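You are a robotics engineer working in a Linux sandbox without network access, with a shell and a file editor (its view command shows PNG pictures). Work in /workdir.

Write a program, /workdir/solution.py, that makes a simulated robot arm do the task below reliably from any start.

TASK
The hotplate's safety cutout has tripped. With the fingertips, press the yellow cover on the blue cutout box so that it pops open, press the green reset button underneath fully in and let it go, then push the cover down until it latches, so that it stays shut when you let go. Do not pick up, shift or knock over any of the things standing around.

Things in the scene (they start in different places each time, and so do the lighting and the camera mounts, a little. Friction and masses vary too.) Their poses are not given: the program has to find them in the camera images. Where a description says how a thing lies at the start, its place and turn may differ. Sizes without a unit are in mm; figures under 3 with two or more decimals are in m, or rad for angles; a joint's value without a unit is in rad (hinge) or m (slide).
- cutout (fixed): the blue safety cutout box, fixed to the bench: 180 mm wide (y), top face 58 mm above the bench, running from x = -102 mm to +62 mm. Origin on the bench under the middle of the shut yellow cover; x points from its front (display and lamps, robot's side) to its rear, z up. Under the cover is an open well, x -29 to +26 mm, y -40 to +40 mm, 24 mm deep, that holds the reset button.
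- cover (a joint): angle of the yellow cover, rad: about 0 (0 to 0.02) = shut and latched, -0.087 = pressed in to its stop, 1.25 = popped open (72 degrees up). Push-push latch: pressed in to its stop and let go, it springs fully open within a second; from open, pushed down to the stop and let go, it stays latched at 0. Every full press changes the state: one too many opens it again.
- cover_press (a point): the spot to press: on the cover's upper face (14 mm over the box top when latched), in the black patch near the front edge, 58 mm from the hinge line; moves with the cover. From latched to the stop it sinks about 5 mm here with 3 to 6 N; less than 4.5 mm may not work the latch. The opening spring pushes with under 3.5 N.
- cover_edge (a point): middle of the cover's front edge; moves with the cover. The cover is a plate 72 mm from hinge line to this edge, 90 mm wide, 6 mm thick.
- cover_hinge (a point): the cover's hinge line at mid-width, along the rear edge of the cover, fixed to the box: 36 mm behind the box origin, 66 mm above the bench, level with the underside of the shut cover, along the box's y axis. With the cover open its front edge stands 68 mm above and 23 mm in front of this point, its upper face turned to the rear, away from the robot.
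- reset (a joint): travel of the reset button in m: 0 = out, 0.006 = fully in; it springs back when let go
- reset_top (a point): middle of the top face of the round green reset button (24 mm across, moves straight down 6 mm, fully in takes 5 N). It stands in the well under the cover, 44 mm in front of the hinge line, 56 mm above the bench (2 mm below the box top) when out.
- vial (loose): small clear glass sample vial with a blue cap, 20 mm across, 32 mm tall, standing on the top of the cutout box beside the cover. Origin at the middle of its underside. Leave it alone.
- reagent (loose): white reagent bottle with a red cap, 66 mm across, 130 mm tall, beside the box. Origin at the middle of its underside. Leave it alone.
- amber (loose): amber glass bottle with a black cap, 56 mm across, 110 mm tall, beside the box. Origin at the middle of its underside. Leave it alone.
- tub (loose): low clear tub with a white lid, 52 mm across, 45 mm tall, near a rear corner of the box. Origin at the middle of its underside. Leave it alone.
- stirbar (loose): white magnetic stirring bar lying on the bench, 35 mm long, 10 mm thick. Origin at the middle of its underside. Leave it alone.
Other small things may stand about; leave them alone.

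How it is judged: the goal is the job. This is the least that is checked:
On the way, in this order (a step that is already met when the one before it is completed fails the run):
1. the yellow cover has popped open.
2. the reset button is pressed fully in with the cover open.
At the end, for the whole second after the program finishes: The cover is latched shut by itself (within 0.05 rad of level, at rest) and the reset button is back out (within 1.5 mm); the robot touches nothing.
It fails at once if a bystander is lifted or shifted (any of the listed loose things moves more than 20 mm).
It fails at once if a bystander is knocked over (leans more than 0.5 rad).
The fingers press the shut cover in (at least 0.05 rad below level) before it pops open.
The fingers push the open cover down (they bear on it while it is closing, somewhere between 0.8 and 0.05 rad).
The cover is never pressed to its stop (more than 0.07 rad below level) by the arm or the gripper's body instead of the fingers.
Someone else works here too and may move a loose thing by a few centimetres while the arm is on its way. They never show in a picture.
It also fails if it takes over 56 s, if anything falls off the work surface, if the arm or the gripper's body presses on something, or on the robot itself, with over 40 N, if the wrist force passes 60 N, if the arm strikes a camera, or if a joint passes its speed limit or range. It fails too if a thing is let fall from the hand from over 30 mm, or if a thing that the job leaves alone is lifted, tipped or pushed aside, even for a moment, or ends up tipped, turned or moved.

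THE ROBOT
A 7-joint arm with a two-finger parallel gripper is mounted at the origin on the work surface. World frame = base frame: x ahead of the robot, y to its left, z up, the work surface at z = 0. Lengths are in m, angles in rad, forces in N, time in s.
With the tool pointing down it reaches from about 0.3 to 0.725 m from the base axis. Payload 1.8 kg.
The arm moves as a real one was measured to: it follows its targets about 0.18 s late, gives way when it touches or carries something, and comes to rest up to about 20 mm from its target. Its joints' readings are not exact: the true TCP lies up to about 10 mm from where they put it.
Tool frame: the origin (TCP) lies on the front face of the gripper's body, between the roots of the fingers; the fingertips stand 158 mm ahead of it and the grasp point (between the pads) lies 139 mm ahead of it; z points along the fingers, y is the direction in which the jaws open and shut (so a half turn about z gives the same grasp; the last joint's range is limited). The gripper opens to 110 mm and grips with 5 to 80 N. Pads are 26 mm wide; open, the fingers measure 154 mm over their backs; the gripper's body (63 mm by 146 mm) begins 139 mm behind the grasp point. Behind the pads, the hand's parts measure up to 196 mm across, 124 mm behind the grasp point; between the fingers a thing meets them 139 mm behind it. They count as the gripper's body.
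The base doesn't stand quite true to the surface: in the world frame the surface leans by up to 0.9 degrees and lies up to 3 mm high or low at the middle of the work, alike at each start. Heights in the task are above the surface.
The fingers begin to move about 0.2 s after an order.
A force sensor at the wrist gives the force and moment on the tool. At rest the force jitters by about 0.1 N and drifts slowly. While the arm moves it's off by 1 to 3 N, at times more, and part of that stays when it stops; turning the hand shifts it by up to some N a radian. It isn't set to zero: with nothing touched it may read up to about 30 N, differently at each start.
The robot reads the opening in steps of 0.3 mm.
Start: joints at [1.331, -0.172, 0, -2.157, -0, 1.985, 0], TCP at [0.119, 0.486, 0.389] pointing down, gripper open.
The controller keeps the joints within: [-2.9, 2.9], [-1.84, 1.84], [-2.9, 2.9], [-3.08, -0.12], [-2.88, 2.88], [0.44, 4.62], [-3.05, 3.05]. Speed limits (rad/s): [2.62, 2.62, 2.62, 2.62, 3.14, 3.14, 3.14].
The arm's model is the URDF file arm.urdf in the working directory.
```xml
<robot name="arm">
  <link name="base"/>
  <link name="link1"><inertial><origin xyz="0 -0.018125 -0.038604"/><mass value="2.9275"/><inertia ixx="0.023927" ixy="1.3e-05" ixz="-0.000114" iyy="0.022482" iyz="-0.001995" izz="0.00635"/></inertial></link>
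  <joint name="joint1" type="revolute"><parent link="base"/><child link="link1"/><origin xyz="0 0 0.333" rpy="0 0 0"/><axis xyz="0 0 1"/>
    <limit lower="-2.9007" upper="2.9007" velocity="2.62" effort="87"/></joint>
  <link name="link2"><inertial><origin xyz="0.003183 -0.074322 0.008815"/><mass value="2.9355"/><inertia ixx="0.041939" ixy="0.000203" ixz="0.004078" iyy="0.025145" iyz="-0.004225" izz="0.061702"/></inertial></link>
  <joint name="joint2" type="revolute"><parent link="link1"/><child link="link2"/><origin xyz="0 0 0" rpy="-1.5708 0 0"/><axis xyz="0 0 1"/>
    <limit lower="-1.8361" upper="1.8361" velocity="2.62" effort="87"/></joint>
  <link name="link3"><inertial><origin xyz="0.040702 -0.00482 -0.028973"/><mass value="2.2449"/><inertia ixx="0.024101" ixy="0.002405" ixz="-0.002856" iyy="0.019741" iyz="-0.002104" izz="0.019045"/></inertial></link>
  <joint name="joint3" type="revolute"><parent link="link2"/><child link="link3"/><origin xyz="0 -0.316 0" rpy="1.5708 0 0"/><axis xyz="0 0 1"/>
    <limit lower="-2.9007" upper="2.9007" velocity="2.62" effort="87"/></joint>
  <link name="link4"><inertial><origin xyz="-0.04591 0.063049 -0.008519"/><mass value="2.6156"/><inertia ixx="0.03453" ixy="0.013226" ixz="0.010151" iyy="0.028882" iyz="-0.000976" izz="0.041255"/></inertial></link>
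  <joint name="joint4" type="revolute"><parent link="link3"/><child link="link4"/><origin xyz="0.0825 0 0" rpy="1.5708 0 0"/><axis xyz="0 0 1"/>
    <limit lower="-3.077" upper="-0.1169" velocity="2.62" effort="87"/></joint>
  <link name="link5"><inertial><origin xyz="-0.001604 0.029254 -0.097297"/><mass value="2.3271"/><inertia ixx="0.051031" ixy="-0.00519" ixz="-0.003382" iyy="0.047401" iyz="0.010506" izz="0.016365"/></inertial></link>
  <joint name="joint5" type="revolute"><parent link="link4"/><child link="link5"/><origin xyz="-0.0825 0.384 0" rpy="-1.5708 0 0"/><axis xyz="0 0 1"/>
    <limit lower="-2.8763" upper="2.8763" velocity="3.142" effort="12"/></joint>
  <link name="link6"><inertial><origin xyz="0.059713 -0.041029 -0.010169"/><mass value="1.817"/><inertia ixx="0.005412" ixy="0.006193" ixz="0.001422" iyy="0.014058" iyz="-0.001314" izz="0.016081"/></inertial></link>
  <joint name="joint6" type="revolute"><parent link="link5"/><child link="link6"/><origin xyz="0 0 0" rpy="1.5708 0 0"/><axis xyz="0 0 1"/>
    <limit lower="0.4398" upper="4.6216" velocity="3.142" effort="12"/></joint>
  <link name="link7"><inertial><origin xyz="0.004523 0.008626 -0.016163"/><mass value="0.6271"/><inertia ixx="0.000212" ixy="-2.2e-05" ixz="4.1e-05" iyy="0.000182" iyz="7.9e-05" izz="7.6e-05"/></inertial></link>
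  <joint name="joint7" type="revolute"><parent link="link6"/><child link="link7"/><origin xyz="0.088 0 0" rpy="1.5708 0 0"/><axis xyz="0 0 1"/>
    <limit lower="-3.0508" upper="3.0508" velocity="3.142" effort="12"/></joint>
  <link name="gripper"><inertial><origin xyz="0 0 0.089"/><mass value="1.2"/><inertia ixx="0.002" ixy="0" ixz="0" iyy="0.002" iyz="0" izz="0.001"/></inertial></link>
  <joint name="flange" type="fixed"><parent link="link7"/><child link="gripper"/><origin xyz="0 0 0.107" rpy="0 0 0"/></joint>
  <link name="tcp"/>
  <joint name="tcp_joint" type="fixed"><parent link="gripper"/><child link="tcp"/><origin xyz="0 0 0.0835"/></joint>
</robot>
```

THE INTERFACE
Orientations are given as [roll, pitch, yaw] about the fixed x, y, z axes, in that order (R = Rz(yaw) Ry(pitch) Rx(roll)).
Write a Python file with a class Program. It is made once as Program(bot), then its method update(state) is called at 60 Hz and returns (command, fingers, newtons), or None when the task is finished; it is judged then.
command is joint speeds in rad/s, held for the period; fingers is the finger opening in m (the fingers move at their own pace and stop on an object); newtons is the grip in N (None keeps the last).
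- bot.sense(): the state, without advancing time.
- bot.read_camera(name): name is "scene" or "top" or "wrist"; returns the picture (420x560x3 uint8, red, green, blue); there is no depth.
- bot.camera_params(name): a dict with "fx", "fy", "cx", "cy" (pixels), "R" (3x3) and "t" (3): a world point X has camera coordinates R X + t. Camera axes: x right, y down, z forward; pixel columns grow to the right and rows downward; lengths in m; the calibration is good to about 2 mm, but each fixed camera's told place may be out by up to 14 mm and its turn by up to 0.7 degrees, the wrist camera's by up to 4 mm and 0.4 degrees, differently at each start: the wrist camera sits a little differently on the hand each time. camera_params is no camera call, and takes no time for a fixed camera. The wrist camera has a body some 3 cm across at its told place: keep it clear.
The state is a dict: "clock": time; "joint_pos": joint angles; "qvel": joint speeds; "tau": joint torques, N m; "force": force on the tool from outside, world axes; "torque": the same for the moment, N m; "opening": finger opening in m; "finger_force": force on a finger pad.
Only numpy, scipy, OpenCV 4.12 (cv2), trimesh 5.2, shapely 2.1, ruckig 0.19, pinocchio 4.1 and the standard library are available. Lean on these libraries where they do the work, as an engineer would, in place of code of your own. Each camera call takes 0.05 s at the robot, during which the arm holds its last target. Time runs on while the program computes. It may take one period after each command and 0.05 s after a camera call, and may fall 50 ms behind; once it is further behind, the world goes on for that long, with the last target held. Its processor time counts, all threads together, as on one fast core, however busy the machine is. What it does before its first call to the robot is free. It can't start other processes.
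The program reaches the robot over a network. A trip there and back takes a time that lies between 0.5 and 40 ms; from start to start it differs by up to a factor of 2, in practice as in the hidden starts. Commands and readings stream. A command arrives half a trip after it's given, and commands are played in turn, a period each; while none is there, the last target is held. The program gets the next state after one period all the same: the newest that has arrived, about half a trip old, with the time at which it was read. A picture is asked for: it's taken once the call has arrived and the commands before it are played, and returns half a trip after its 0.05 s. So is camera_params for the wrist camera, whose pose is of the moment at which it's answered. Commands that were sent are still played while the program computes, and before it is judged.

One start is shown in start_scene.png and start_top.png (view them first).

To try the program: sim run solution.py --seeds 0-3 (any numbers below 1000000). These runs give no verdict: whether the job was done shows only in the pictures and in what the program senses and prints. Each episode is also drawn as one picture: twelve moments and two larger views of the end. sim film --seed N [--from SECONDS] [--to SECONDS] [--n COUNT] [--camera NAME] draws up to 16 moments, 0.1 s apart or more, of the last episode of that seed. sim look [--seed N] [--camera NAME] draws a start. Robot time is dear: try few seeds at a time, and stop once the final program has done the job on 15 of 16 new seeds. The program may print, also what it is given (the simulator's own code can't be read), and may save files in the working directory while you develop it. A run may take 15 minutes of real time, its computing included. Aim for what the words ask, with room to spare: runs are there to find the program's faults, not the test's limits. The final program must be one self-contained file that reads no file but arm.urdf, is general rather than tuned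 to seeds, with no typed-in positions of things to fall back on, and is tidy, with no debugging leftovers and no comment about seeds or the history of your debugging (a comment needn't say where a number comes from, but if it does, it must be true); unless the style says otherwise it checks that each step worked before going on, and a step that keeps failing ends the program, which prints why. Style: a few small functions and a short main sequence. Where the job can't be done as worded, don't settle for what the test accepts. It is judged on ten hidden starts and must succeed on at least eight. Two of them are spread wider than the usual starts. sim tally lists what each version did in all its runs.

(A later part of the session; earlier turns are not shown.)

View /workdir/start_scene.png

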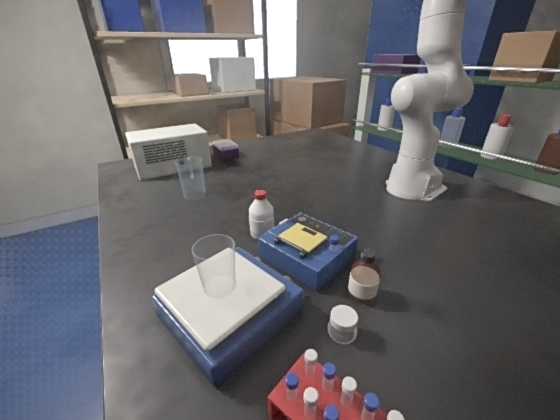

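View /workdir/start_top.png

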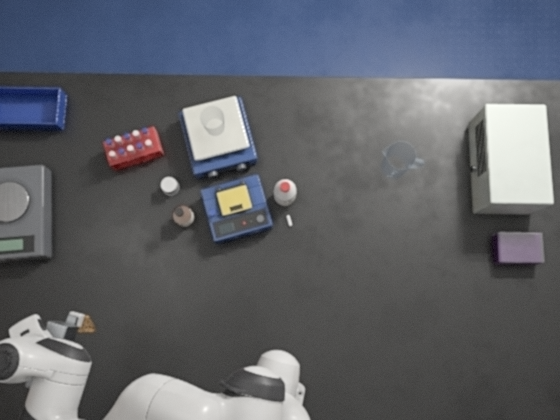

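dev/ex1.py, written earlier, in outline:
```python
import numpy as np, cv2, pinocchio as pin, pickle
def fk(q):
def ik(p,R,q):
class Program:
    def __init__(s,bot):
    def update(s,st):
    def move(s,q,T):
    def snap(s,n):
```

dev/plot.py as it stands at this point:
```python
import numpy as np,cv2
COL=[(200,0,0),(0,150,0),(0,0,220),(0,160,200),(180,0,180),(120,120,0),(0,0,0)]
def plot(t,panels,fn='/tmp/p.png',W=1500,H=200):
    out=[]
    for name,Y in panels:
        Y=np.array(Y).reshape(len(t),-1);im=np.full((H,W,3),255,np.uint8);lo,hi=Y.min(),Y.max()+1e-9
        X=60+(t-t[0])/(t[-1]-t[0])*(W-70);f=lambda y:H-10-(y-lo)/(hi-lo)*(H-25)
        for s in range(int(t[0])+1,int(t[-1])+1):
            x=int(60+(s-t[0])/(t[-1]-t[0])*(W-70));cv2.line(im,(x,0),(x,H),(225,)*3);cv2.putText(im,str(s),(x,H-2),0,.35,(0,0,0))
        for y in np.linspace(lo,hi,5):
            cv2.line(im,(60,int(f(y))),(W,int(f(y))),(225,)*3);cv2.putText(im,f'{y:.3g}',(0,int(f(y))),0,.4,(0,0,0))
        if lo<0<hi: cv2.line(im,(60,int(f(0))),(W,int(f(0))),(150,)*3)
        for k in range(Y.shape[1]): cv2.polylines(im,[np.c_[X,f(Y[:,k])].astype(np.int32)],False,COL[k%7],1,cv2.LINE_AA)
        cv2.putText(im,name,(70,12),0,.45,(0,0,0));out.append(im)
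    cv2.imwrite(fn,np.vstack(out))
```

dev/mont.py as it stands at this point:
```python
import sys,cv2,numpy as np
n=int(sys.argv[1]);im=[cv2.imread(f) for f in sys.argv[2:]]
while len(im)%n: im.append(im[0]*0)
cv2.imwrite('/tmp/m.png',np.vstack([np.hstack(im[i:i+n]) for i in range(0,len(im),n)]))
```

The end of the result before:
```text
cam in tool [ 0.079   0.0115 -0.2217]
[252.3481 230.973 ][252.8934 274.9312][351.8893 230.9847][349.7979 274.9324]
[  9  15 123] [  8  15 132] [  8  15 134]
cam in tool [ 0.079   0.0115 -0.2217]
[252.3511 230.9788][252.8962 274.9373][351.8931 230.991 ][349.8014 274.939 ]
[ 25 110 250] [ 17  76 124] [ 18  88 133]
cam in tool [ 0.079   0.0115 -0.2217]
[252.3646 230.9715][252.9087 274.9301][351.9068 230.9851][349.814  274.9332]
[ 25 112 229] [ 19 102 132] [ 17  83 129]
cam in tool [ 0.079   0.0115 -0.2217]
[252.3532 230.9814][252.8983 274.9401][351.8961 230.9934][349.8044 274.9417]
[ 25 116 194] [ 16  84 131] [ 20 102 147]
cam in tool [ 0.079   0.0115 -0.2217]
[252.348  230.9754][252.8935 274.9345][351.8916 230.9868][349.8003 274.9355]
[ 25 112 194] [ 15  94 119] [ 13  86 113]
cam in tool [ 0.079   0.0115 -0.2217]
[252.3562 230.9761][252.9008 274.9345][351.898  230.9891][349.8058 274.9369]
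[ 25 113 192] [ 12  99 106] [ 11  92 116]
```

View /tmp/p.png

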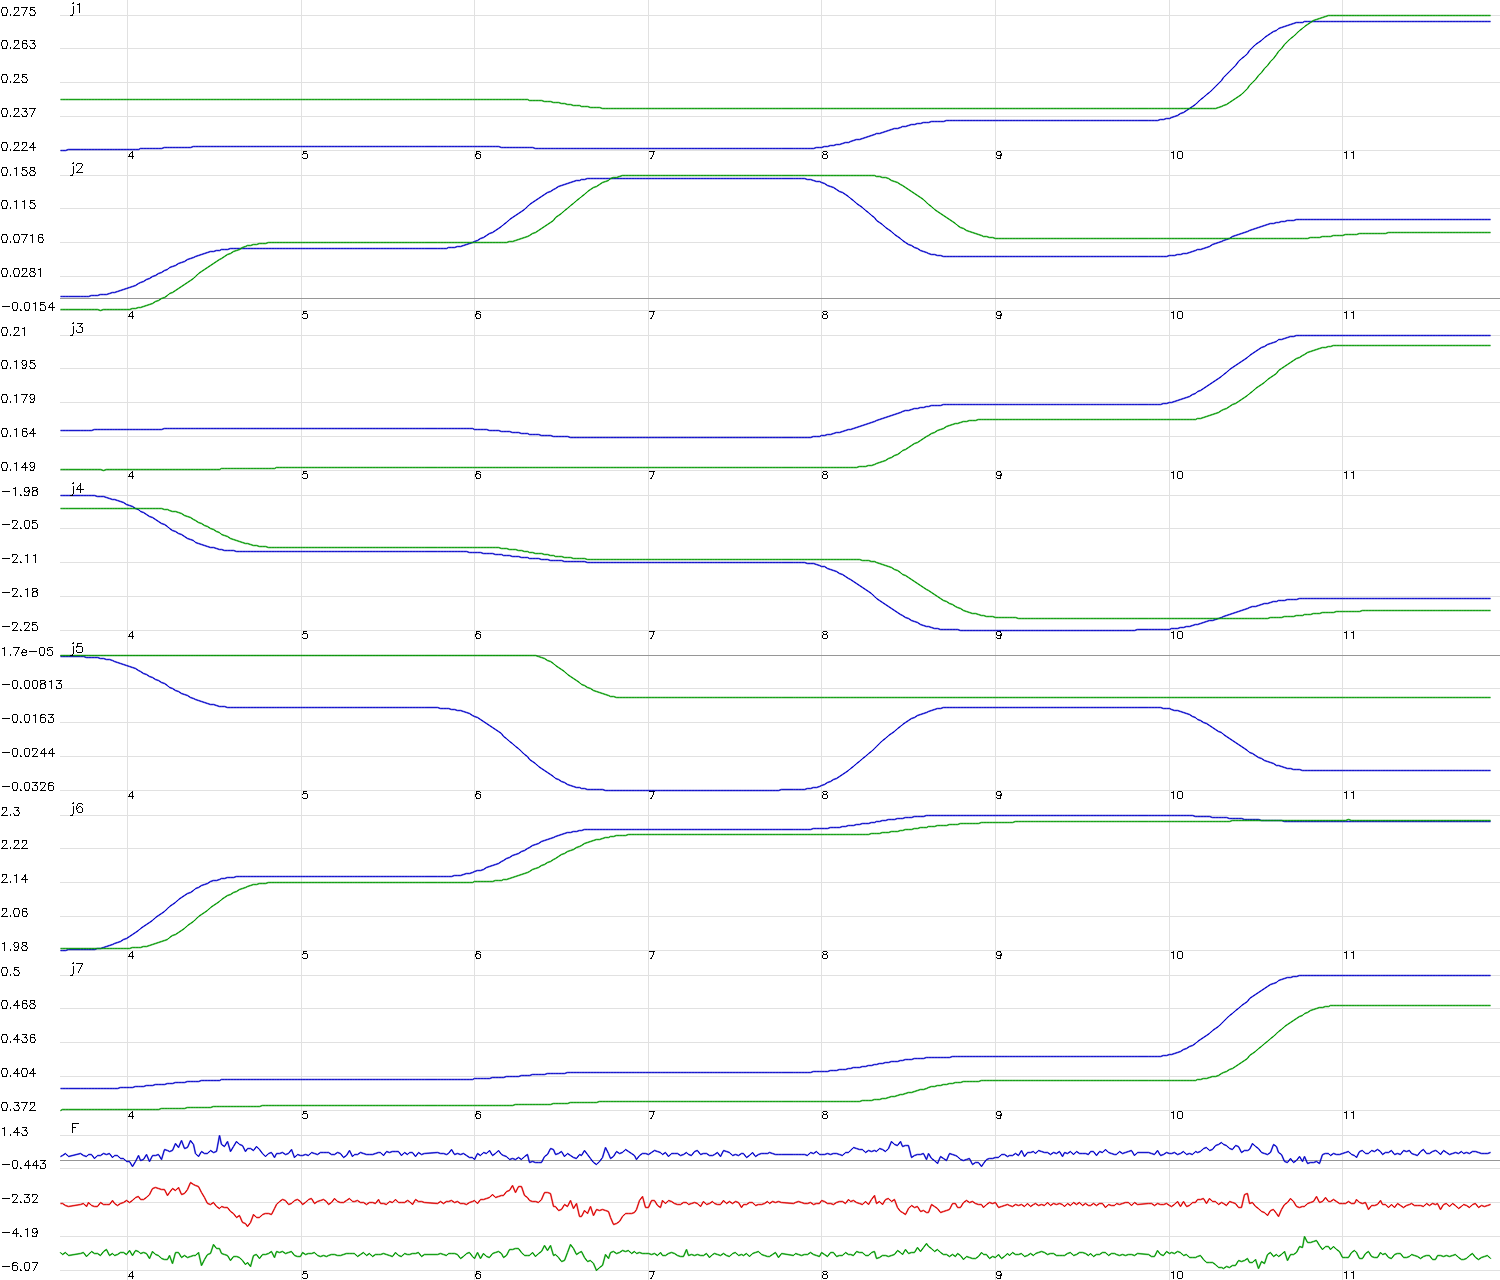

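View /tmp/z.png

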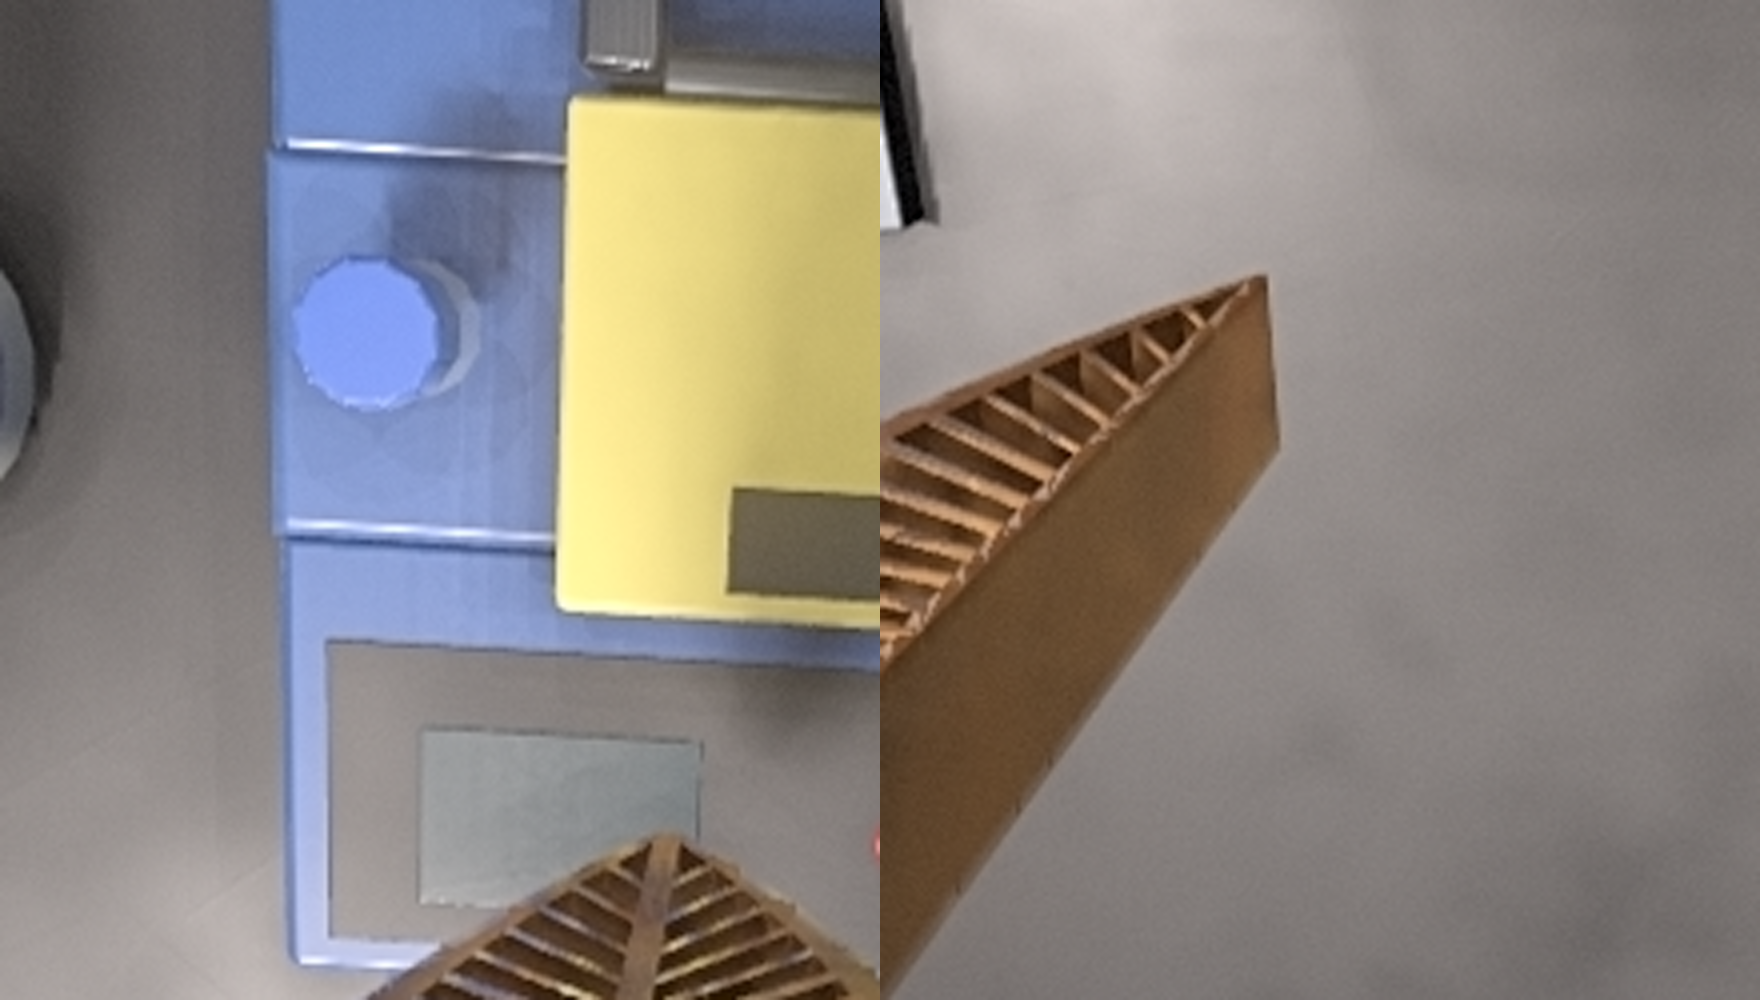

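```bash
cd /workdir; cat > dev/a2.py <<'E'
import sys;sys.path.insert(0,'dev')
from ex1 import *;from plot import plot
log,pics=pickle.load(open('dev/ex1.pkl','rb'))
t=np.array([l[0]['clock'] for l in log]);q=np.array([l[0]['joint_pos'] for l in log]);qt=np.array([l[1] for l in log]);tau=np.array([l[0]['tau'] for l in log]);v=np.array([l[0]['qvel'] for l in log])
g=np.array([pin.computeGeneralizedGravity(M,D,x).copy() for x in q])
k=t>0
plot(t[k],[(f'j{j+1} tau-g, e*50, v*5',np.c_[(tau-g)[k,j],(qt-q)[k,j].clip(-.06,.06)*50,v[k,j].clip(-.3,.3)*5]) for j in range(7)],H=190)
print(np.diff(t)[:10], q[-30:].std(0),v[-30:].std(0))
E
python dev/a2.py
```

View /tmp/p.png

```text
[0.175  0.0167 0.0166 0.0167 0.0167 0.0166 0.0167 0.0167 0.0166 0.0167] [0.     0.     0.     0.0001 0.     0.     0.    ] [0.0004 0.0003 0.0008 0.0005 0.0004 0.0005 0.0004]
```

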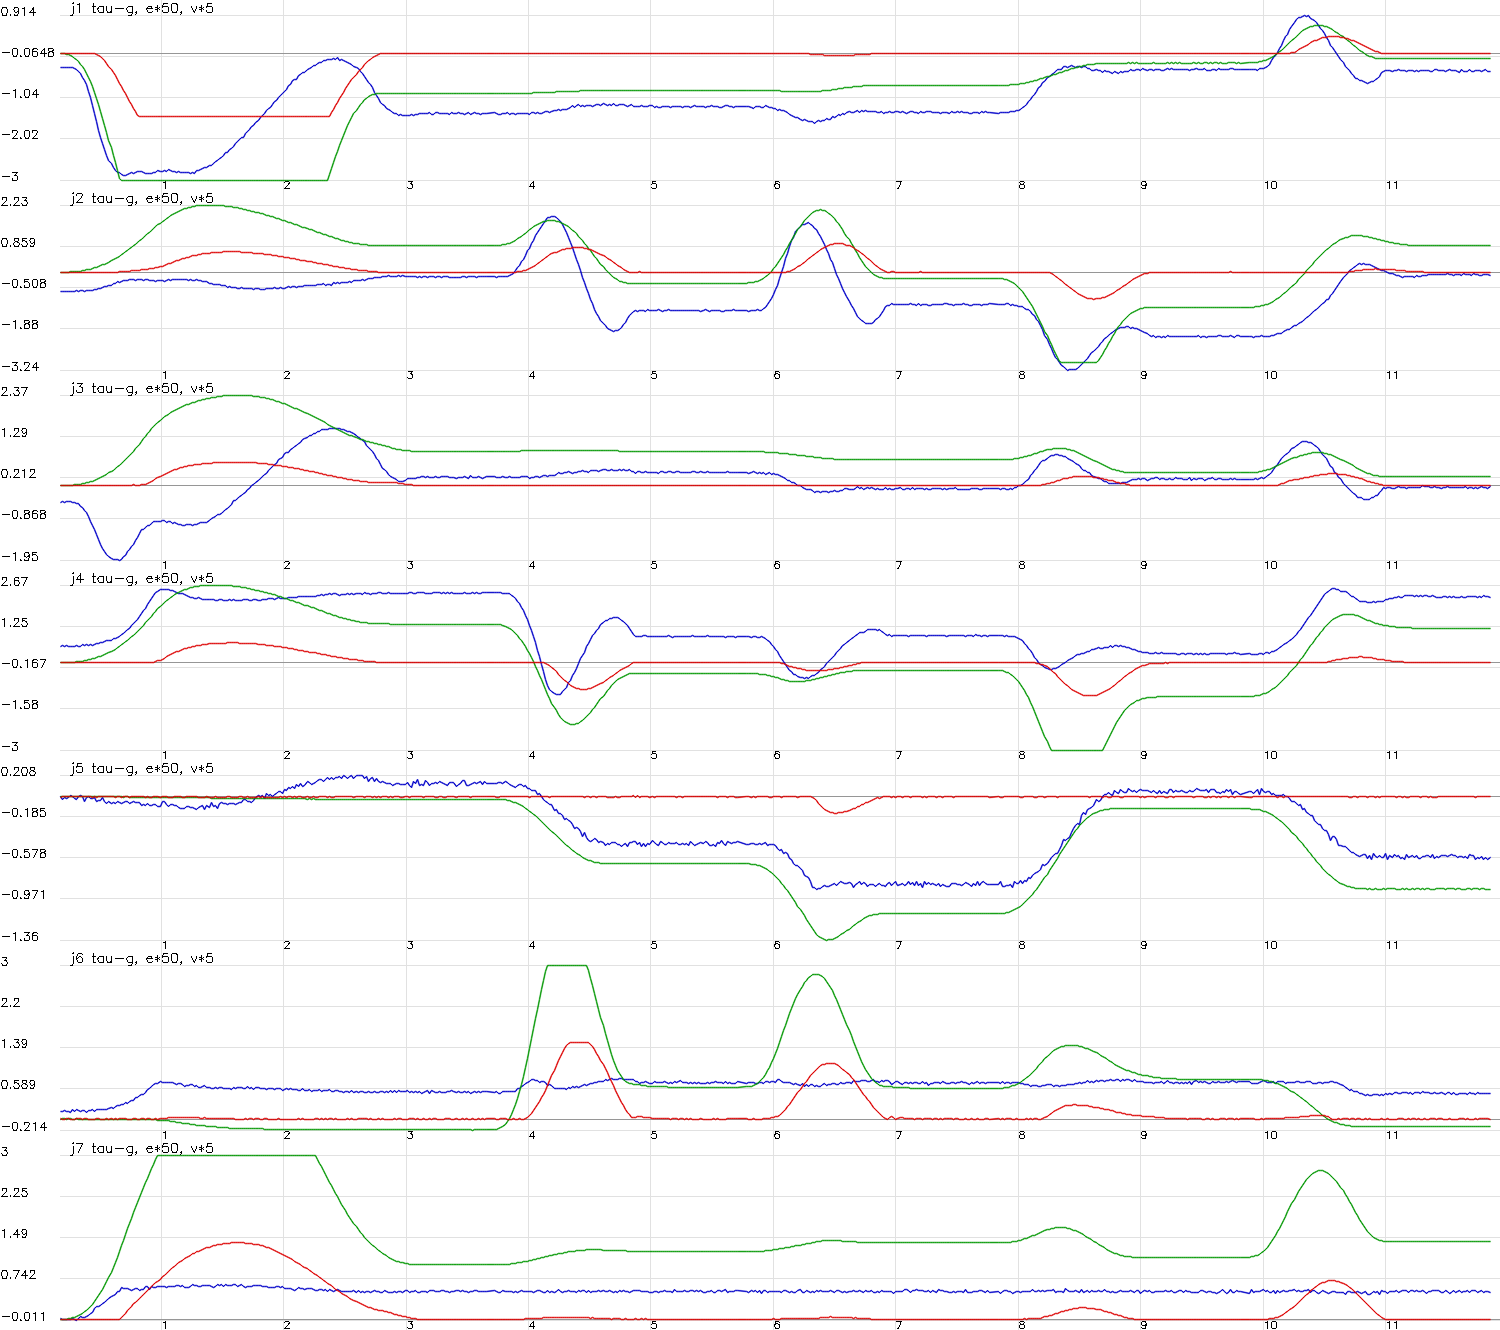

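```bash
cd /workdir; cat > dev/a3.py <<'E'
import sys;sys.path.insert(0,'dev')
from ex1 import *;from plot import plot
log,pics=pickle.load(open('dev/ex1.pkl','rb'))
t=np.array([l[0]['clock'] for l in log]);q=np.array([l[0]['joint_pos'] for l in log]);qt=np.array([l[1] for l in log]);tau=np.array([l[0]['tau'] for l in log]);v=np.array([l[0]['qvel'] for l in log])
g=np.array([pin.computeGeneralizedGravity(M,D,x).copy() for x in q])
for fr in('gripper','tcp'):
 Js=[pin.computeFrameJacobian(M,D,x,M.getFrameId(fr),pin.LOCAL_WORLD_ALIGNED).copy() for x in q]
 for d in(1,2,3,4,5,6):
  A=[];b=[]
  for i in range(10,len(t)):
    e=qt[i-d]-q[i];J=Js[i];P=J[:3].T@J[:3];O=J[3:].T@J[3:]
    A.append(np.c_[np.diag(e),P@e,O@e,-np.diag(v[i]),-P@v[i],-O@v[i],np.eye(7),J[2]]);b.append(tau[i]-g[i])
  A=np.vstack(A);b=np.hstack(b);x=np.linalg.lstsq(A,b,rcond=None)[0];print(fr,d,(A@x-b).std(),x.round(1))
a=np.gradient(v,axis=0)*60
r=np.array([tau[i]-pin.rnea(M,D,q[i],v[i],a[i]) for i in range(len(t))])
for j in range(7):
    k=abs(v[:,j])>.01;print(j,np.linalg.lstsq(np.c_[np.sign(v[k,j]),v[k,j],np.ones(k.sum()),a[k,j]],r[k,j],rcond=None)[0],(v[k,j]>0).mean())
E
python dev/a3.py
```

```text
gripper 1 0.11934015703497429 [ 37.   33.4  48.   29.8  41.6  18.   10.7 224.2   6.4   7.4   6.2   2.    6.7   6.1   2.5   1.3  25.5   1.4  -0.4  -2.1  -0.3   2.1   0.1   0.6   0.1  -2.5]
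gripper 2 0.09292799495414945 [ 39.1  32.7  48.9  29.4  40.   19.8  11.6 261.3   9.    7.    6.1   3.    6.6   5.5   2.5   1.4  28.4   1.7  -0.3  -1.9  -0.3   1.9   0.1   0.5   0.1  -2.2]
gripper 3 0.06557796498427686 [ 39.9  31.6  50.3  28.4  38.   21.7  11.9 306.6  11.8   6.2   6.    4.2   6.4   4.8   2.5   1.5  31.4   1.9  -0.3  -1.5  -0.3   1.6   0.1   0.4   0.   -1.8]
gripper 4 0.04168444046662305 [ 39.   30.3  52.3  26.6  36.1  24.1  11.3 361.2  14.1   5.2   6.1   5.5   6.    3.9   2.4   1.4  34.1   2.   -0.2  -1.1  -0.2   1.2   0.    0.3  -0.   -1.2]
gripper 5 0.038285289483299935 [ 36.4  29.3  54.9  23.7  34.9  27.6   9.8 423.8  14.8   4.    6.2   7.1   5.6   3.1   2.4   1.2  35.9   1.7  -0.2  -0.6  -0.2   0.8  -0.    0.2   0.   -0.4]
gripper 6 0.06207129913841885 [ 32.5  29.   57.6  19.8  34.7  32.4   8.1 490.   13.1   2.7   6.6   8.6   5.2   2.2   2.5   1.1  35.9   1.3  -0.3  -0.1  -0.3   0.4  -0.    0.1   0.1   0.5]
tcp 1 0.1272224464251549 [ 37.8  37.9  46.8  28.1  40.   22.7   9.9 210.1   9.8   7.6   6.4   1.8   6.5   7.5   3.3   2.3  24.6   1.7  -0.2  -2.   -0.2   1.9   0.1   0.5   0.1  -2.4]
tcp 2 0.103652840643356 [ 40.3  37.9  48.1  27.7  37.6  25.3  11.7 242.9  13.3   7.2   6.4   2.7   6.4   6.9   3.4   2.5  26.9   2.1  -0.1  -1.7  -0.1   1.6   0.1   0.4  -0.   -2. ]
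tcp 3 0.08302629437697388 [ 41.6  37.7  50.1  26.6  34.8  28.3  12.6 282.3  17.1   6.5   6.4   3.8   6.2   6.2   3.5   2.6  29.    2.4  -0.   -1.3  -0.1   1.3   0.    0.2  -0.1  -1.5]
tcp 4 0.0731440045688242 [ 41.5  37.6  52.7  24.8  32.   31.9  12.2 328.7  20.3   5.6   6.5   5.    6.    5.4   3.5   2.5  30.7   2.5   0.   -0.8  -0.    0.9  -0.    0.1  -0.1  -0.8]
tcp 5 0.08245530967987004 [ 39.7  38.2  55.8  21.8  30.2  37.   10.5 380.3  21.1   4.5   6.8   6.1   5.6   4.7   3.7   2.2  31.5   2.3   0.   -0.3  -0.    0.4  -0.   -0.   -0.1   0.1]
tcp 6 0.1074326907664739 [ 36.7  39.8  58.8  17.7  29.9  43.6   8.3 432.1  18.8   3.4   7.2   7.1   5.2   4.    3.8   1.8  30.5   1.6  -0.    0.3  -0.1  -0.1  -0.   -0.2  -0.    1.1]
0 [ 0.7163  0.7905 -0.6345  0.0463] 0.22857142857142856
1 [ 1.1032  0.5968 -1.2556  0.1204] 0.8303249097472925
2 [ 0.267  -6.1142  0.267  -0.0135] 1.0
3 [1.0128 0.1951 1.3078 0.1239] 0.5095785440613027
4 [ 0.4277 -0.724  -0.4277  0.0557] 0.0
5 [ 0.3573 -0.1073  0.3573  0.0619] 1.0
6 [0.2458 0.4069 0.2458 0.0553] 1.0
```

```bash
cd /workdir; cat > solution.py <<'E'
"""Reset the hotplate's cutout: pop the cover open, press the button, latch the cover again.

The fingers stay shut and lean a little towards the robot, so that one corner of their blade-like
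tip does all the touching. That corner is the "tip" below. Places on the box are in the box's frame.
"""
from collections import deque

import cv2
import numpy as np
import pinocchio as pin

DT = 1 / 60
TRIES = 3

# The box.
HINGE = np.array([0.036, 0.0, 0.066])
COVER_SIZE = np.array([0.072, 0.090])
COVER_THICKNESS = 0.006
COVER_TOP = np.array([0.0, 0.0, 0.072])
PRESS_RADIUS = 0.058
COVER_STOP = -0.087
BUTTON_TOP = np.array([-0.008, 0.0, 0.056])
BUTTON_RADIUS = 0.012
BUTTON_TRAVEL = 0.006

# The hand, and where its tip goes.
TIP = np.array([-0.013, 0.0, 0.158])         # tool frame
LEAN = 0.15
SURVEY = np.array([-0.090, 0.0, 0.220])      # higher than anything that stands around
LOOK = np.array([-0.095, 0.0, 0.110])        # the wrist camera sees the whole cover from here
BUTTON_SPOT = BUTTON_TOP - [0.005, 0.0, 0.0]  # off centre, away from the open cover
OVER_OPEN_COVER = 0.160
PRESS_FORCE = 12.0
FORCE_LIMIT = 30.0

# The arm's own controller, fitted to logged torques.
JOINT_STIFFNESS = np.diag([38.0, 30.0, 53.0, 25.0, 35.0, 26.0, 10.0])
FLANGE_STIFFNESS = np.diag([400.0] * 3 + [15.0] * 3)
JOINT_FRICTION = np.array([0.8, 1.0, 0.7, 1.0, 0.7, 0.45, 0.45])
LAG_STEPS = 12


class Failure(Exception):
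    """A step did not work; the message says why."""


class Arm:
    """Moves the tip. The moves are generators that yield one joint-speed command per period."""

    def __init__(self, state):
        self.model = pin.buildModelFromUrdf("arm.urdf")
        self.data = self.model.createData()
        self.state = state
        self.ref = np.array(state["joint_pos"])      # where the joints should be
        self.target = self.ref.copy()                # what the controller has been told
        self.past_refs = deque([self.ref] * LAG_STEPS, LAG_STEPS)
        self.friction = np.zeros(7)
        self.trim = np.zeros(7)
        self.forces = deque([state["force"]], 4)
        self.force_zero = self.force()

    def frame(self, q, name):
        """Pose and Jacobian of a frame of the arm's model."""
        index = self.model.getFrameId(name)
        jac = pin.computeFrameJacobian(self.model, self.data, q, index, pin.LOCAL_WORLD_ALIGNED)
        return pin.updateFramePlacement(self.model, self.data, index).copy(), jac.copy()

    def tool(self):
        return self.frame(np.array(self.state["joint_pos"]), "tcp")[0]

    def tip(self):
        return self.tool().act(TIP)

    def force(self):
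        return np.mean(self.forces, axis=0)

    def solve(self, tip, rot):
        """Joint angles near the present ones for a tip place and tool turn; joint 3 stays put."""
        q, free = self.ref.copy(), [0, 1, 3, 4, 5, 6]
        for _ in range(2):
            pose, jac = self.frame(q, "tcp")
            error = np.r_[tip - rot @ TIP - pose.translation, pin.log3(rot @ pose.rotation.T)]
            q[free] += np.linalg.solve(jac[:, free], error)
        inside = (q > self.model.lowerPositionLimit + 0.05) & (q < self.model.upperPositionLimit - 0.05)
        if not inside.all() or np.abs(q - self.ref).max() > 2.0 * DT:
            raise Failure("the box is out of the arm's reach")
        return q

    def step(self, ref, push=0.0):
        """One period towards the joint angles ref, while pushing down with `push` newtons.

        The arm is soft and its joints stick, so its target is offset by what it takes to make up
        for the friction and for any lasting error.
        """
        self.forces.append(self.state["force"])
        if np.linalg.norm(self.force() - self.force_zero) > FORCE_LIMIT:
            raise Failure("the hand ran into something")
        jac = self.frame(ref, "gripper")[1]
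        stiffness = JOINT_STIFFNESS + jac.T @ FLANGE_STIFFNESS @ jac
        error = self.past_refs[0] - self.state["joint_pos"]
        heading = np.clip((10 * (ref - self.ref) + error) / 0.003, -1, 1)
        self.friction += 0.25 * (JOINT_FRICTION * heading - self.friction)
        if not push:
            self.trim += 1.5 * DT * stiffness @ np.clip(error, -0.004, 0.004)
        pose, jac = self.frame(ref, "tcp")
        down = np.array([0.0, 0.0, -push])
        torque = self.friction + self.trim + jac.T @ np.r_[down, np.cross(pose.rotation @ TIP, down)]
        speed = np.clip((ref + np.linalg.solve(stiffness, torque) - self.target) / DT, -2.0, 2.0)
        self.target += speed * DT
        self.ref = ref
        self.past_refs.append(ref)
        return speed

    def follow(self, path, seconds, rot=None):
        """Take the tip along path(0..1), starting and stopping gently, and turn the tool to rot."""
        start = self.frame(self.ref, "tcp")[0].rotation.copy()
        turn = np.zeros(3) if rot is None else pin.log3(rot @ start.T)
        for u in np.linspace(0, 1, int(seconds / DT)):
            s = (1 - np.cos(np.pi * u)) / 2
            yield self.step(self.solve(path(s), pin.exp3(s * turn) @ start))

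    def move(self, goal, speed=0.08, rot=None):
        """Take the tip to goal in a straight line."""
        start = self.frame(self.ref, "tcp")[0].act(TIP)
        seconds = 0.4 + np.linalg.norm(goal - start) / speed
        yield from self.follow(lambda s: start + s * (goal - start), seconds, rot)

    def wait(self, seconds, push=0.0):
        for _ in range(int(seconds / DT)):
            yield self.step(self.ref, push)

    def zero_force(self):
        yield from self.wait(0.5)
        self.force_zero = self.force()

    def press(self, spot):
        """Bear down on spot with PRESS_FORCE, ease off and lift. Returns where the tip got to."""
        start = self.frame(self.ref, "tcp")[0]
        above, push = start.act(TIP), 0.0
        yield from self.move(spot, 0.03)
        while self.force()[2] - self.force_zero[2] < PRESS_FORCE:
            push += 10.0 * DT
            if push > 2 * PRESS_FORCE:
                raise Failure("the fingertips found nothing to press")
            under = np.r_[spot[:2], min(spot[2], self.tip()[2])]
            if under[2] < spot[2] - 0.025:
                raise Failure("the fingertips missed what they were to press")
            yield self.step(self.solve(under, start.rotation), push)
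        yield from self.wait(0.4, push)
        reached = self.tip()
        for less in np.linspace(push, 0, 24):
            yield self.step(self.ref, less)
        yield from self.move(above, 0.04)
        return reached


class View:
    """A picture, with the pose of the camera that took it."""

    def __init__(self, bot, name, shift=np.zeros(3)):
        self.rgb = bot.read_camera(name)
        self.hsv = cv2.cvtColor(cv2.GaussianBlur(self.rgb, (3, 3), 0), cv2.COLOR_RGB2HSV)
        p = bot.camera_params(name)
        self.focal, self.centre = np.array([p["fx"], p["fy"]]), np.array([p["cx"], p["cy"]])
        self.pose = pin.SE3(np.array(p["R"]), np.array(p["t"]) + shift).inverse()

    def pixel(self, point):
        local = self.pose.actInv(point)
        return self.centre + self.focal * local[:2] / local[2]

    def on_plane(self, pixels, height):
        """World x, y of pixels that show a level plane."""
        rays = np.c_[(pixels - self.centre) / self.focal, np.ones(len(pixels))] @ self.pose.rotation.T
        eye = self.pose.translation
        return eye[:2] + rays[:, :2] * (height - eye[2]) / rays[:, 2:]

    def blobs(self, low, high):
        """Pixels of each patch within an HSV range, the largest first."""
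        count, labels, stats, _ = cv2.connectedComponentsWithStats(cv2.inRange(self.hsv, low, high))
        areas = stats[:, cv2.CC_STAT_AREA]
        order = [i for i in np.argsort(-areas) if i and areas[i] > 100]
        return [cv2.findNonZero(np.uint8(labels == i))[:, 0] for i in order[:8]]


def camera_shift(view, tool, opening):
    """The wrist camera's sideways error, from where it sees the far corners of the open fingertips."""
    warmth = cv2.cvtColor(view.rgb, cv2.COLOR_RGB2LAB)[..., 2]
    shifts = []
    for side in (-1, 1):
        corner = tool.act(np.array([-TIP[0], side * opening / 2, TIP[2]]))
        told = view.pixel(corner)
        left, top = told.astype(int) - 25
        window = np.ascontiguousarray(warmth[top:top + 70, left:left + 50])
        mask = cv2.threshold(window, 0, 1, cv2.THRESH_OTSU)[1]
        outlines = cv2.findContours(mask, cv2.RETR_EXTERNAL, cv2.CHAIN_APPROX_NONE)[0]
        finger = max(outlines, key=cv2.contourArea)[:, 0] + [left, top]
        inwards = np.sign(view.pixel(tool.act(TIP))[0] - told[0])
        seen = finger[np.argmax(finger @ [inwards, -1])]
        shifts.append((seen - told) / view.focal * view.pose.actInv(corner)[2])
    if np.linalg.norm(shifts[0] - shifts[1]) > 0.005:
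        raise Failure("the wrist camera does not show the fingertips clearly")
    return np.r_[np.mean(shifts, axis=0), 0.0]


def find_shut_cover(view, height, by_size=True):
    """The box's pose from the shut cover's outline, whose size also gives its height; or None."""
    for blob in view.blobs((19, 65, 90), (36, 255, 255)):
        points = view.on_plane(blob, height)
        hull = cv2.convexHull(np.float32(points))
        centre, size, degrees = cv2.minAreaRect(hull)
        if np.abs(np.sort(size) / COVER_SIZE - 1).max() > 0.15 or cv2.contourArea(hull) < 0.88 * np.prod(size):
            continue
        yaw = np.radians(degrees) + (np.pi / 2 if size[0] > size[1] else 0)
        if (points.mean(axis=0) - centre) @ [np.cos(yaw), np.sin(yaw)] < 0:  # the black patch is in front
            yaw += np.pi
        scale = COVER_SIZE[1] / max(size) if by_size else 1.0
        eye, rot = view.pose.translation, pin.rpy.rpyToMatrix(0, 0, yaw)
        return pin.SE3(rot, eye + scale * (np.r_[centre, height] - eye) - COVER_TOP)
    return None


def find_button(view, box):
    """The middle of the green button's top, if it shows near its place; or None."""
    expected = box.act(BUTTON_TOP)
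    for blob in view.blobs((45, 70, 40), (90, 255, 255)):
        centre, radius = cv2.minEnclosingCircle(np.float32(view.on_plane(blob, expected[2])))
        if abs(radius - BUTTON_RADIUS) < 0.003 and np.linalg.norm(centre - expected[:2]) < 0.012:
            return np.r_[centre, expected[2]]
    return None


def cover_spot(angle):
    """The spot to press, with the cover at this angle."""
    return HINGE + pin.rpy.rpyToMatrix(0, angle, 0) @ [-PRESS_RADIUS, 0.0, COVER_THICKNESS]


class Program:
    def __init__(self, bot):
        self.bot = bot
        self.arm = Arm(bot.sense())
        self.shift = np.zeros(3)
        self.box = None
        self.commands = self.run()

    def update(self, state):
        self.arm.state = state
        try:
            return next(self.commands), 0.0, 40.0
        except StopIteration:
            return None

    def run(self):
        try:
            yield from self.approach()
            yield from self.until_done(self.open_cover, "the cover did not pop open")
            yield from self.until_done(self.press_button, "the reset button did not go fully in")
            yield from self.until_done(self.shut_cover, "the cover did not latch")
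            print("Done: the cutout is reset and its cover is latched.")
        except Failure as why:
            print(f"Stopped: {why}.")

    def until_done(self, step, complaint):
        for _ in range(TRIES):
            if (yield from step()):
                return
            print(f"Check failed: {complaint}.")
        raise Failure(f"{complaint} in {TRIES} tries")

    def look(self, place=LOOK, speed=0.08):
        """Go to a place in front of the cover, come to rest and take a wrist picture."""
        rot = self.box.rotation @ pin.rpy.rpyToMatrix(np.pi, -LEAN, 0)
        yield from self.arm.move(self.box.act(place), speed, rot)
        yield from self.arm.zero_force()
        return View(self.bot, "wrist", self.shift)

    def cover_height(self):
        return self.box.act(COVER_TOP)[2]

    def approach(self):
        """Find the box from above, then ever more exactly with the wrist camera."""
        self.shift = camera_shift(View(self.bot, "wrist"), self.arm.tool(), self.arm.state["opening"])
        self.box = find_shut_cover(View(self.bot, "top"), COVER_TOP[2], by_size=False)
        if self.box is None:
            raise Failure("the top camera does not show the yellow cover")
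        for place, speed in ((SURVEY, 0.2), (LOOK, 0.1)):
            view = yield from self.look(place, speed)
            self.box = find_shut_cover(view, self.cover_height())
            if self.box is None:
                raise Failure("the wrist camera does not show the yellow cover")

    def press_cover(self):
        """Press the cover to its stop, take the box's height from that, and draw back for a picture."""
        reached = yield from self.arm.press(self.box.act(cover_spot(0.0)))
        self.box.translation[2] += np.clip(self.box.actInv(reached)[2] - cover_spot(COVER_STOP)[2], -0.008, 0.008)
        yield from self.arm.move(self.box.act(LOOK))
        yield from self.arm.wait(0.5)
        return (yield from self.look())

    def open_cover(self):
        yield from self.arm.move(self.box.act(cover_spot(0.0) + [0.0, 0.0, 0.018]))
        yield from self.arm.zero_force()
        view = yield from self.press_cover()
        return find_button(view, self.box) is not None

    def press_button(self):
        button = find_button((yield from self.look()), self.box)
        if button is None:
            return False
        self.box.translation += button - self.box.act(BUTTON_TOP)
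        yield from self.arm.move(self.box.act(BUTTON_SPOT + [0.0, 0.0, 0.020]))
        yield from self.arm.zero_force()
        reached = yield from self.arm.press(self.box.act(BUTTON_SPOT))
        yield from self.arm.move(self.box.act(LOOK))
        depth = BUTTON_TOP[2] - self.box.actInv(reached)[2]
        return abs(depth - BUTTON_TRAVEL) < 0.003

    def shut_cover(self):
        """Reach over the open cover, draw it down along its arc and press it home."""
        behind, nearly_shut = 1.5, 0.25
        start = cover_spot(behind)
        for place in (np.r_[-0.03, 0.0, OVER_OPEN_COVER], np.r_[start[:2], OVER_OPEN_COVER], start):
            yield from self.arm.move(self.box.act(place), 0.1)
        yield from self.arm.zero_force()
        yield from self.arm.follow(lambda s: self.box.act(cover_spot(behind + s * (nearly_shut - behind))), 2.0)
        view = yield from self.press_cover()
        box = find_shut_cover(view, self.cover_height())
        return box is not None and np.linalg.norm(box.translation - self.box.translation) < 0.012
E
cat > dev/mock.py <<'E'
import sys;sys.path[:0]=['.','dev']
import numpy as np,pinocchio as pin,solution as S
from plot import plot
from collections import deque
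def sim(fs=1.0,delay=4,bias=0.,seed=0,pl=False,pos=(.55,.1),yaw=.3):
    rng=np.random.default_rng(seed)
    M=pin.buildModelFromUrdf('arm.urdf');D=M.createData();G=M.getFrameId('gripper');T=M.getFrameId('tcp')
    q=np.array([1.331,-.172,0,-2.157,0,1.985,0]);v=np.zeros(7);qt=q.copy();f=np.array([.9,1.1,.8,1.05,.8,.5,.5])*fs*rng.uniform(.85,1.15,7)
    b=bias*rng.normal(size=7)*f
    st=lambda F:dict(joint_pos=q.copy(),force=F,qvel=v.copy())
    arm=S.Arm(st(np.zeros(3)));box=pin.SE3(pin.rpy.rpyToMatrix(0,0,yaw),np.r_[pos,0]);rot=box.rotation@pin.rpy.rpyToMatrix(np.pi,-S.LEAN,0)
    marks=[];L=[]
    def mark(): marks.append(L[-1][0])
    def g():
        yield from arm.move(box.act(S.SURVEY),.2,rot);yield from arm.zero_force()
        yield from arm.move(box.act(S.LOOK),.1,rot);yield from arm.zero_force();mark()
        yield from arm.move(box.act(S.BUTTON_SPOT+[0,0,.02]));yield from arm.zero_force();mark()
        r=yield from arm.press(box.act(S.BUTTON_SPOT));marks.append((box.actInv(r)-S.BUTTON_SPOT)*1e3)
        yield from arm.move(box.act(S.LOOK))
        s=S.cover_spot(1.5)
        for p in(np.r_[-.03,0,.16],np.r_[s[:2],.16],s): yield from arm.move(box.act(p),.1)
        yield from arm.zero_force();mark()
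        yield from arm.follow(lambda s:box.act(S.cover_spot(1.5-1.25*s)),2.)
        yield from arm.wait(2);mark()
    Q=deque([qt.copy()]*delay,delay);h=1/240
    for c in g():
        qt=qt+c/60;u=Q[0];Q.append(qt)
        for _ in range(4):
            J=pin.computeFrameJacobian(M,D,q,G,pin.LOCAL_WORLD_ALIGNED).copy()
            K=np.diag([40,30,50,25,35,25,10.])+J.T@np.diag([400.]*3+[15]*3)@J;B=np.diag([4,6,5,5,3,2,1.])+J.T@np.diag([37.]*3+[2]*3)@J
            P,Jt=arm.frame(q,'tcp');Jt=Jt[:3]-pin.skew(P.rotation@S.TIP)@Jt[3:];d=.056-P.act(S.TIP)[2]
            F=np.array([0,0,0 if d<0 else 2*min(d/.0002,1)+500*d+max(0,d-.006)*2e4])
            A=pin.crba(M,D,q);A=np.triu(A)+np.triu(A,1).T+.1*np.eye(7)+h*B;Ai=np.linalg.inv(A)
            v=v+h*Ai@(K@(u-q)-B@v+Jt.T@F+b);lam=np.zeros(7)
            for it in range(8):
                for j in range(7):
                    n=np.clip(lam[j]-v[j]/Ai[j,j],-f[j]*h,f[j]*h);v=v+Ai[:,j]*(n-lam[j]);lam[j]=n
            q=q+v*h
        arm.state=st(F)
        L.append((box.rotation.T@(arm.tip()-arm.frame(arm.past_refs[0],'tcp')[0].act(S.TIP))*1e3,box.actInv(arm.tip())*1e3,F[2],c))
    e=np.array([l[0] for l in L]);t=np.arange(len(L))/60
    if pl: plot(t,[('err',e.clip(-8,8)),('pos',np.array([l[1] for l in L]).clip(-120,200)),('F',[l[2] for l in L]),('c',[l[3] for l in L])])
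    print(fs,delay,bias,'max',abs(e[t>6]).max(0).round(1),'rms',e[t>6].std(0).round(1),*[m.round(1) for m in marks],round(max(l[2] for l in L),1))
if __name__=='__main__':
    sim(pl=True);sim(.7,5,0,1);sim(1.4,4,0,2);sim(1,5,.4,3,pos=(.62,-.1),yaw=-.4)
E
python dev/mock.py
cat > dev/a4.py <<'E'
import sys;sys.path[:0]=['.','dev']
from ex1 import *;import solution as S
log,pics=pickle.load(open('dev/ex1.pkl','rb'))
class B:
    def __init__(s,p):s.p=p
    def read_camera(s,n):return s.p[1]
    def camera_params(s,n):return s.p[2]
a=S.Arm(log[0][0]);sh=S.camera_shift(S.View(B(pics[1]),''),a.tool(),.11);print(sh,log[0][0]['opening'])
for p in pics[2:8]:
    v=S.View(B(p),'',sh*(p[0]=='wrist'));b=S.find_shut_cover(v,.072,p[0]=='wrist');print(p[0],b and (b.translation,pin.rpy.matrixToRpy(b.rotation)))
E
python dev/a4.py
```

View /tmp/p.png

```text
1.0 4 0.0 max [3.7 1.9 4.9] rms [0.9 0.7 1.4] [0.4 0.7 0.9] [-0.1 -0.1 -0.8] [-0.7 -0.2 -6.4] [-0.5 -0.4 -0. ] [-0.1  0.   0.6] 15.0
0.7 5 0 max [2.9 1.7 4.8] rms [1.1 0.6 1.3] [0.2 0.4 0.6] [ 0.7 -0.5  0.1] [-0.7 -0.5 -6.4] [ 0.3 -0.4  0.4] [ 0.1 -0.   0.3] 14.6
1.4 4 0 max [6.1 3.5 5.4] rms [2.5 1.3 1.7] [0.1 0.5 0.8] [-1.1 -0.9 -1.3] [-0.6 -0.5 -6.4] [-3.7  1.3 -1.6] [-0.1  0.   1.1] 15.1
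1 5 0.4 max [4.7 2.2 4.9] rms [1.9 0.9 1.4] [-0.1  0.5 -0.2] [ 0.7  0.7 -0.3] [-0.8  0.  -6.4] [-0.3  0.8 -0.1] [-0.3 -0.3  0.5] 13.3
[-0.0032  0.005   0.    ] 0.11052599999999999
top (array([0.5412, 0.2124, 0.    ]), array([ 0.    ,  0.    , -0.0373]))
wrist (array([0.5622, 0.1816, 0.002 ]), array([ 0.    ,  0.    , -0.0314]))
wrist (array([0.5621, 0.183 , 0.0024]), array([ 0.    ,  0.    , -0.0476]))
wrist None
wrist (array([ 0.5609,  0.1845, -0.0008]), array([ 0.    ,  0.    , -0.0355]))
wrist (array([0.5622, 0.1853, 0.0019]), array([ 0.    ,  0.    , -0.0325]))
```

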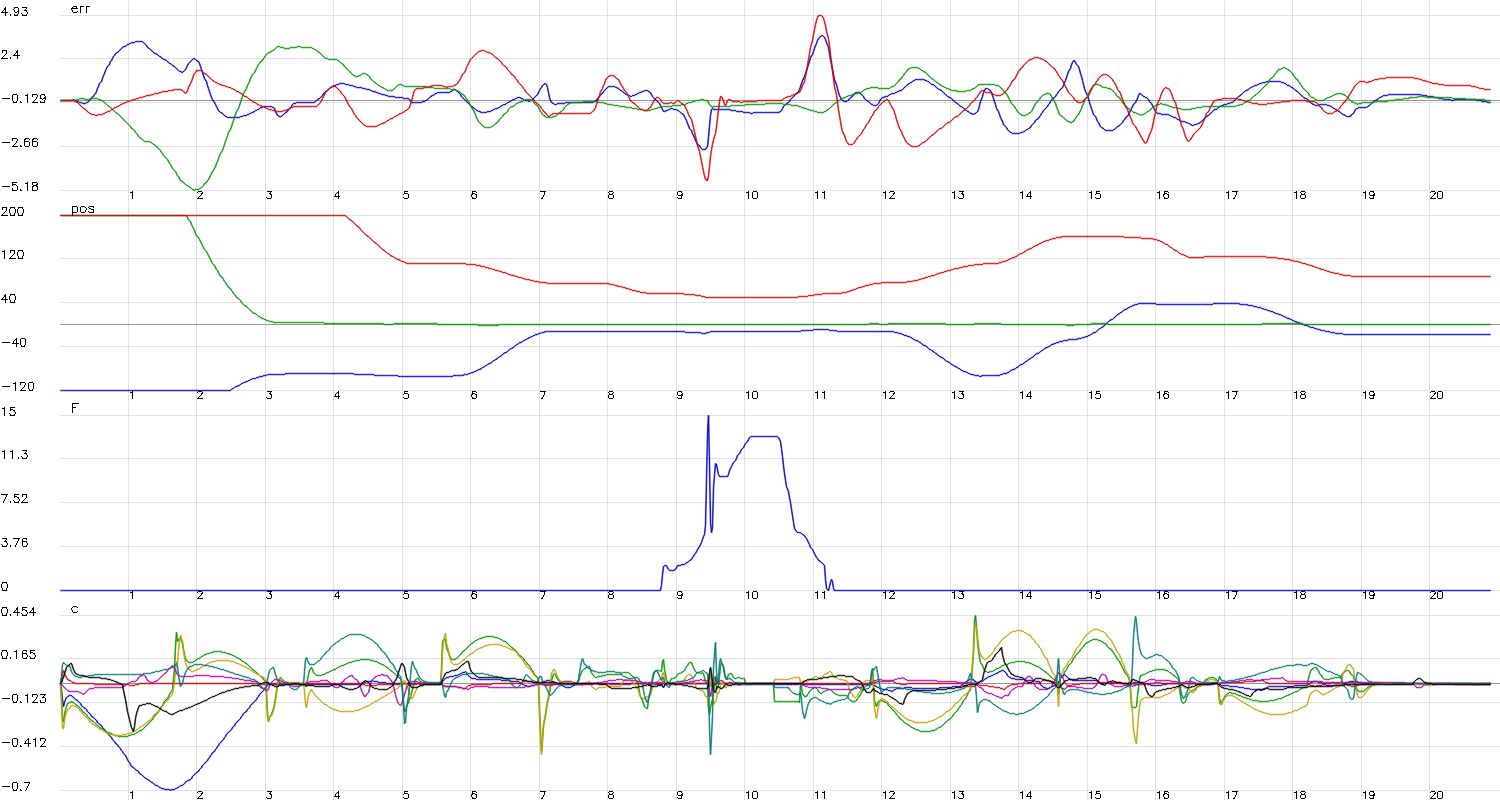

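```bash
cd /workdir; sed -i 's/SURVEY = np.array(\[-0.090/SURVEY = np.array([-0.100/' solution.py
cat > dev/wrap.txt <<'E'

import pickle
np.set_printoptions(precision=1,suppress=True,linewidth=170)
_P,_V,_press=Program,View.__init__,Arm.press
PICS=[];LOG=[];ME=[]
def _vi(s,bot,name,shift=np.zeros(3)):
    _V(s,bot,name,shift);PICS.append((s.rgb,s.focal,s.centre,s.pose.homogeneous,ME[0].box and ME[0].box.homogeneous,ME[0].arm.state['clock']))
View.__init__=_vi
def _pr(s,spot):
    r=yield from _press(s,spot);print('press t=%.1f'%s.state['clock'],ME[0].box.actInv(r)*1e3);return r
Arm.press=_pr
_fc,_fb=find_shut_cover,find_button
def find_shut_cover(*a,**k):
    b=_fc(*a,**k);print('cover',b and (b.translation*1e3,round(float(pin.rpy.matrixToRpy(b.rotation)[2]),3)));return b
def find_button(v,box):
    b=_fb(v,box);print('button',None if b is None else box.actInv(b)*1e3);return b
class Program(_P):
    def __init__(s,bot): super().__init__(bot);ME[:]=[s];PICS.clear();LOG.clear()
    def update(s,st):
        r=super().update(st);a=s.arm
        LOG.append((st['clock'],np.array(st['joint_pos']),a.past_refs[0],a.target.copy(),np.array(st['force'])-a.force_zero,np.array(st['tau'])))
        if r is None:
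            i='%04d'%(int(PICS[0][0].sum())%10000);print('id',i,'shift',s.shift*1e3)
            pickle.dump((LOG,PICS,s.box and s.box.homogeneous),open(f'dev/r{i}.pkl','wb'))
        return r
E
cat > dev/show.py <<'E'
import sys;sys.path[:0]=['.','dev']
import numpy as np,pickle,cv2,pinocchio as pin,solution as S
from plot import plot
L,P,B=pickle.load(open(f'dev/r{sys.argv[1]}.pkl','rb'));box=pin.SE3(B)
a=S.Arm(dict(joint_pos=L[0][1],force=np.zeros(3)));tip=lambda q:box.actInv(a.frame(q,'tcp')[0].act(S.TIP))*1e3
t=np.array([l[0] for l in L]);p=np.array([tip(l[1]) for l in L]);r=np.array([tip(l[2]) for l in L]);F=np.array([l[4] for l in L])@box.rotation
k=t>4
plot(t[k],[('err',(p-r)[k].clip(-10,10)),('x',p[k,0]),('z',p[k,2].clip(0,100)),('F',F[k])],H=250,W=1800)
im=[x[0][...,::-1] for x in P]
while len(im)%4: im.append(im[0]*0)
cv2.imwrite('/tmp/m.png',np.vstack([np.hstack(im[i:i+4]) for i in range(0,len(im),4)]))
E
cat solution.py dev/wrap.txt > dev/dbg.py; sim run dev/dbg.py --seeds 0
```

```text
seed 0: ran (51.48 s, 0.12 s of it while the program computed)
  peaks (forces smoothed over 0.04 s; joint_speed as a share of its limit): {'wrist_N': 13.84, 'joint_speed': 0.28}
  printed:
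    cover (array([597.2, -79.3,   0. ]), -0.341)
    cover (array([594.1, -86.4,  -1.8]), -0.328)
    cover (array([593.7, -84.2,   0.4]), -0.332)
    press t=12.4 [-23.    0.1  67.6]
    button None
    Check failed: the cover did not pop open.
    press t=21.1 [-26.9  -0.4  48.9]
    button [-7.2 -1.1 56. ]
    button [-7.3 -0.6 56. ]
    press t=31.2 [-10.8  -0.   57. ]
    Check failed: the reset button did not go fully in.
    button [-8.1 -0.2 56. ]
    press t=39.9 [-11.5   0.1  57. ]
    Check failed: the reset button did not go fully in.
    button [-8.   0.1 56. ]
    press t=48.6 [-11.6   0.   57. ]
    Check failed: the reset button did not go fully in.
    Stopped: the reset button did not go fully in in 3 tries.
    id 9219 shift [0.4 5.  0. ]
seed 0 drawn, picture: /workdir/pics/film_2_0.png
1 run
```

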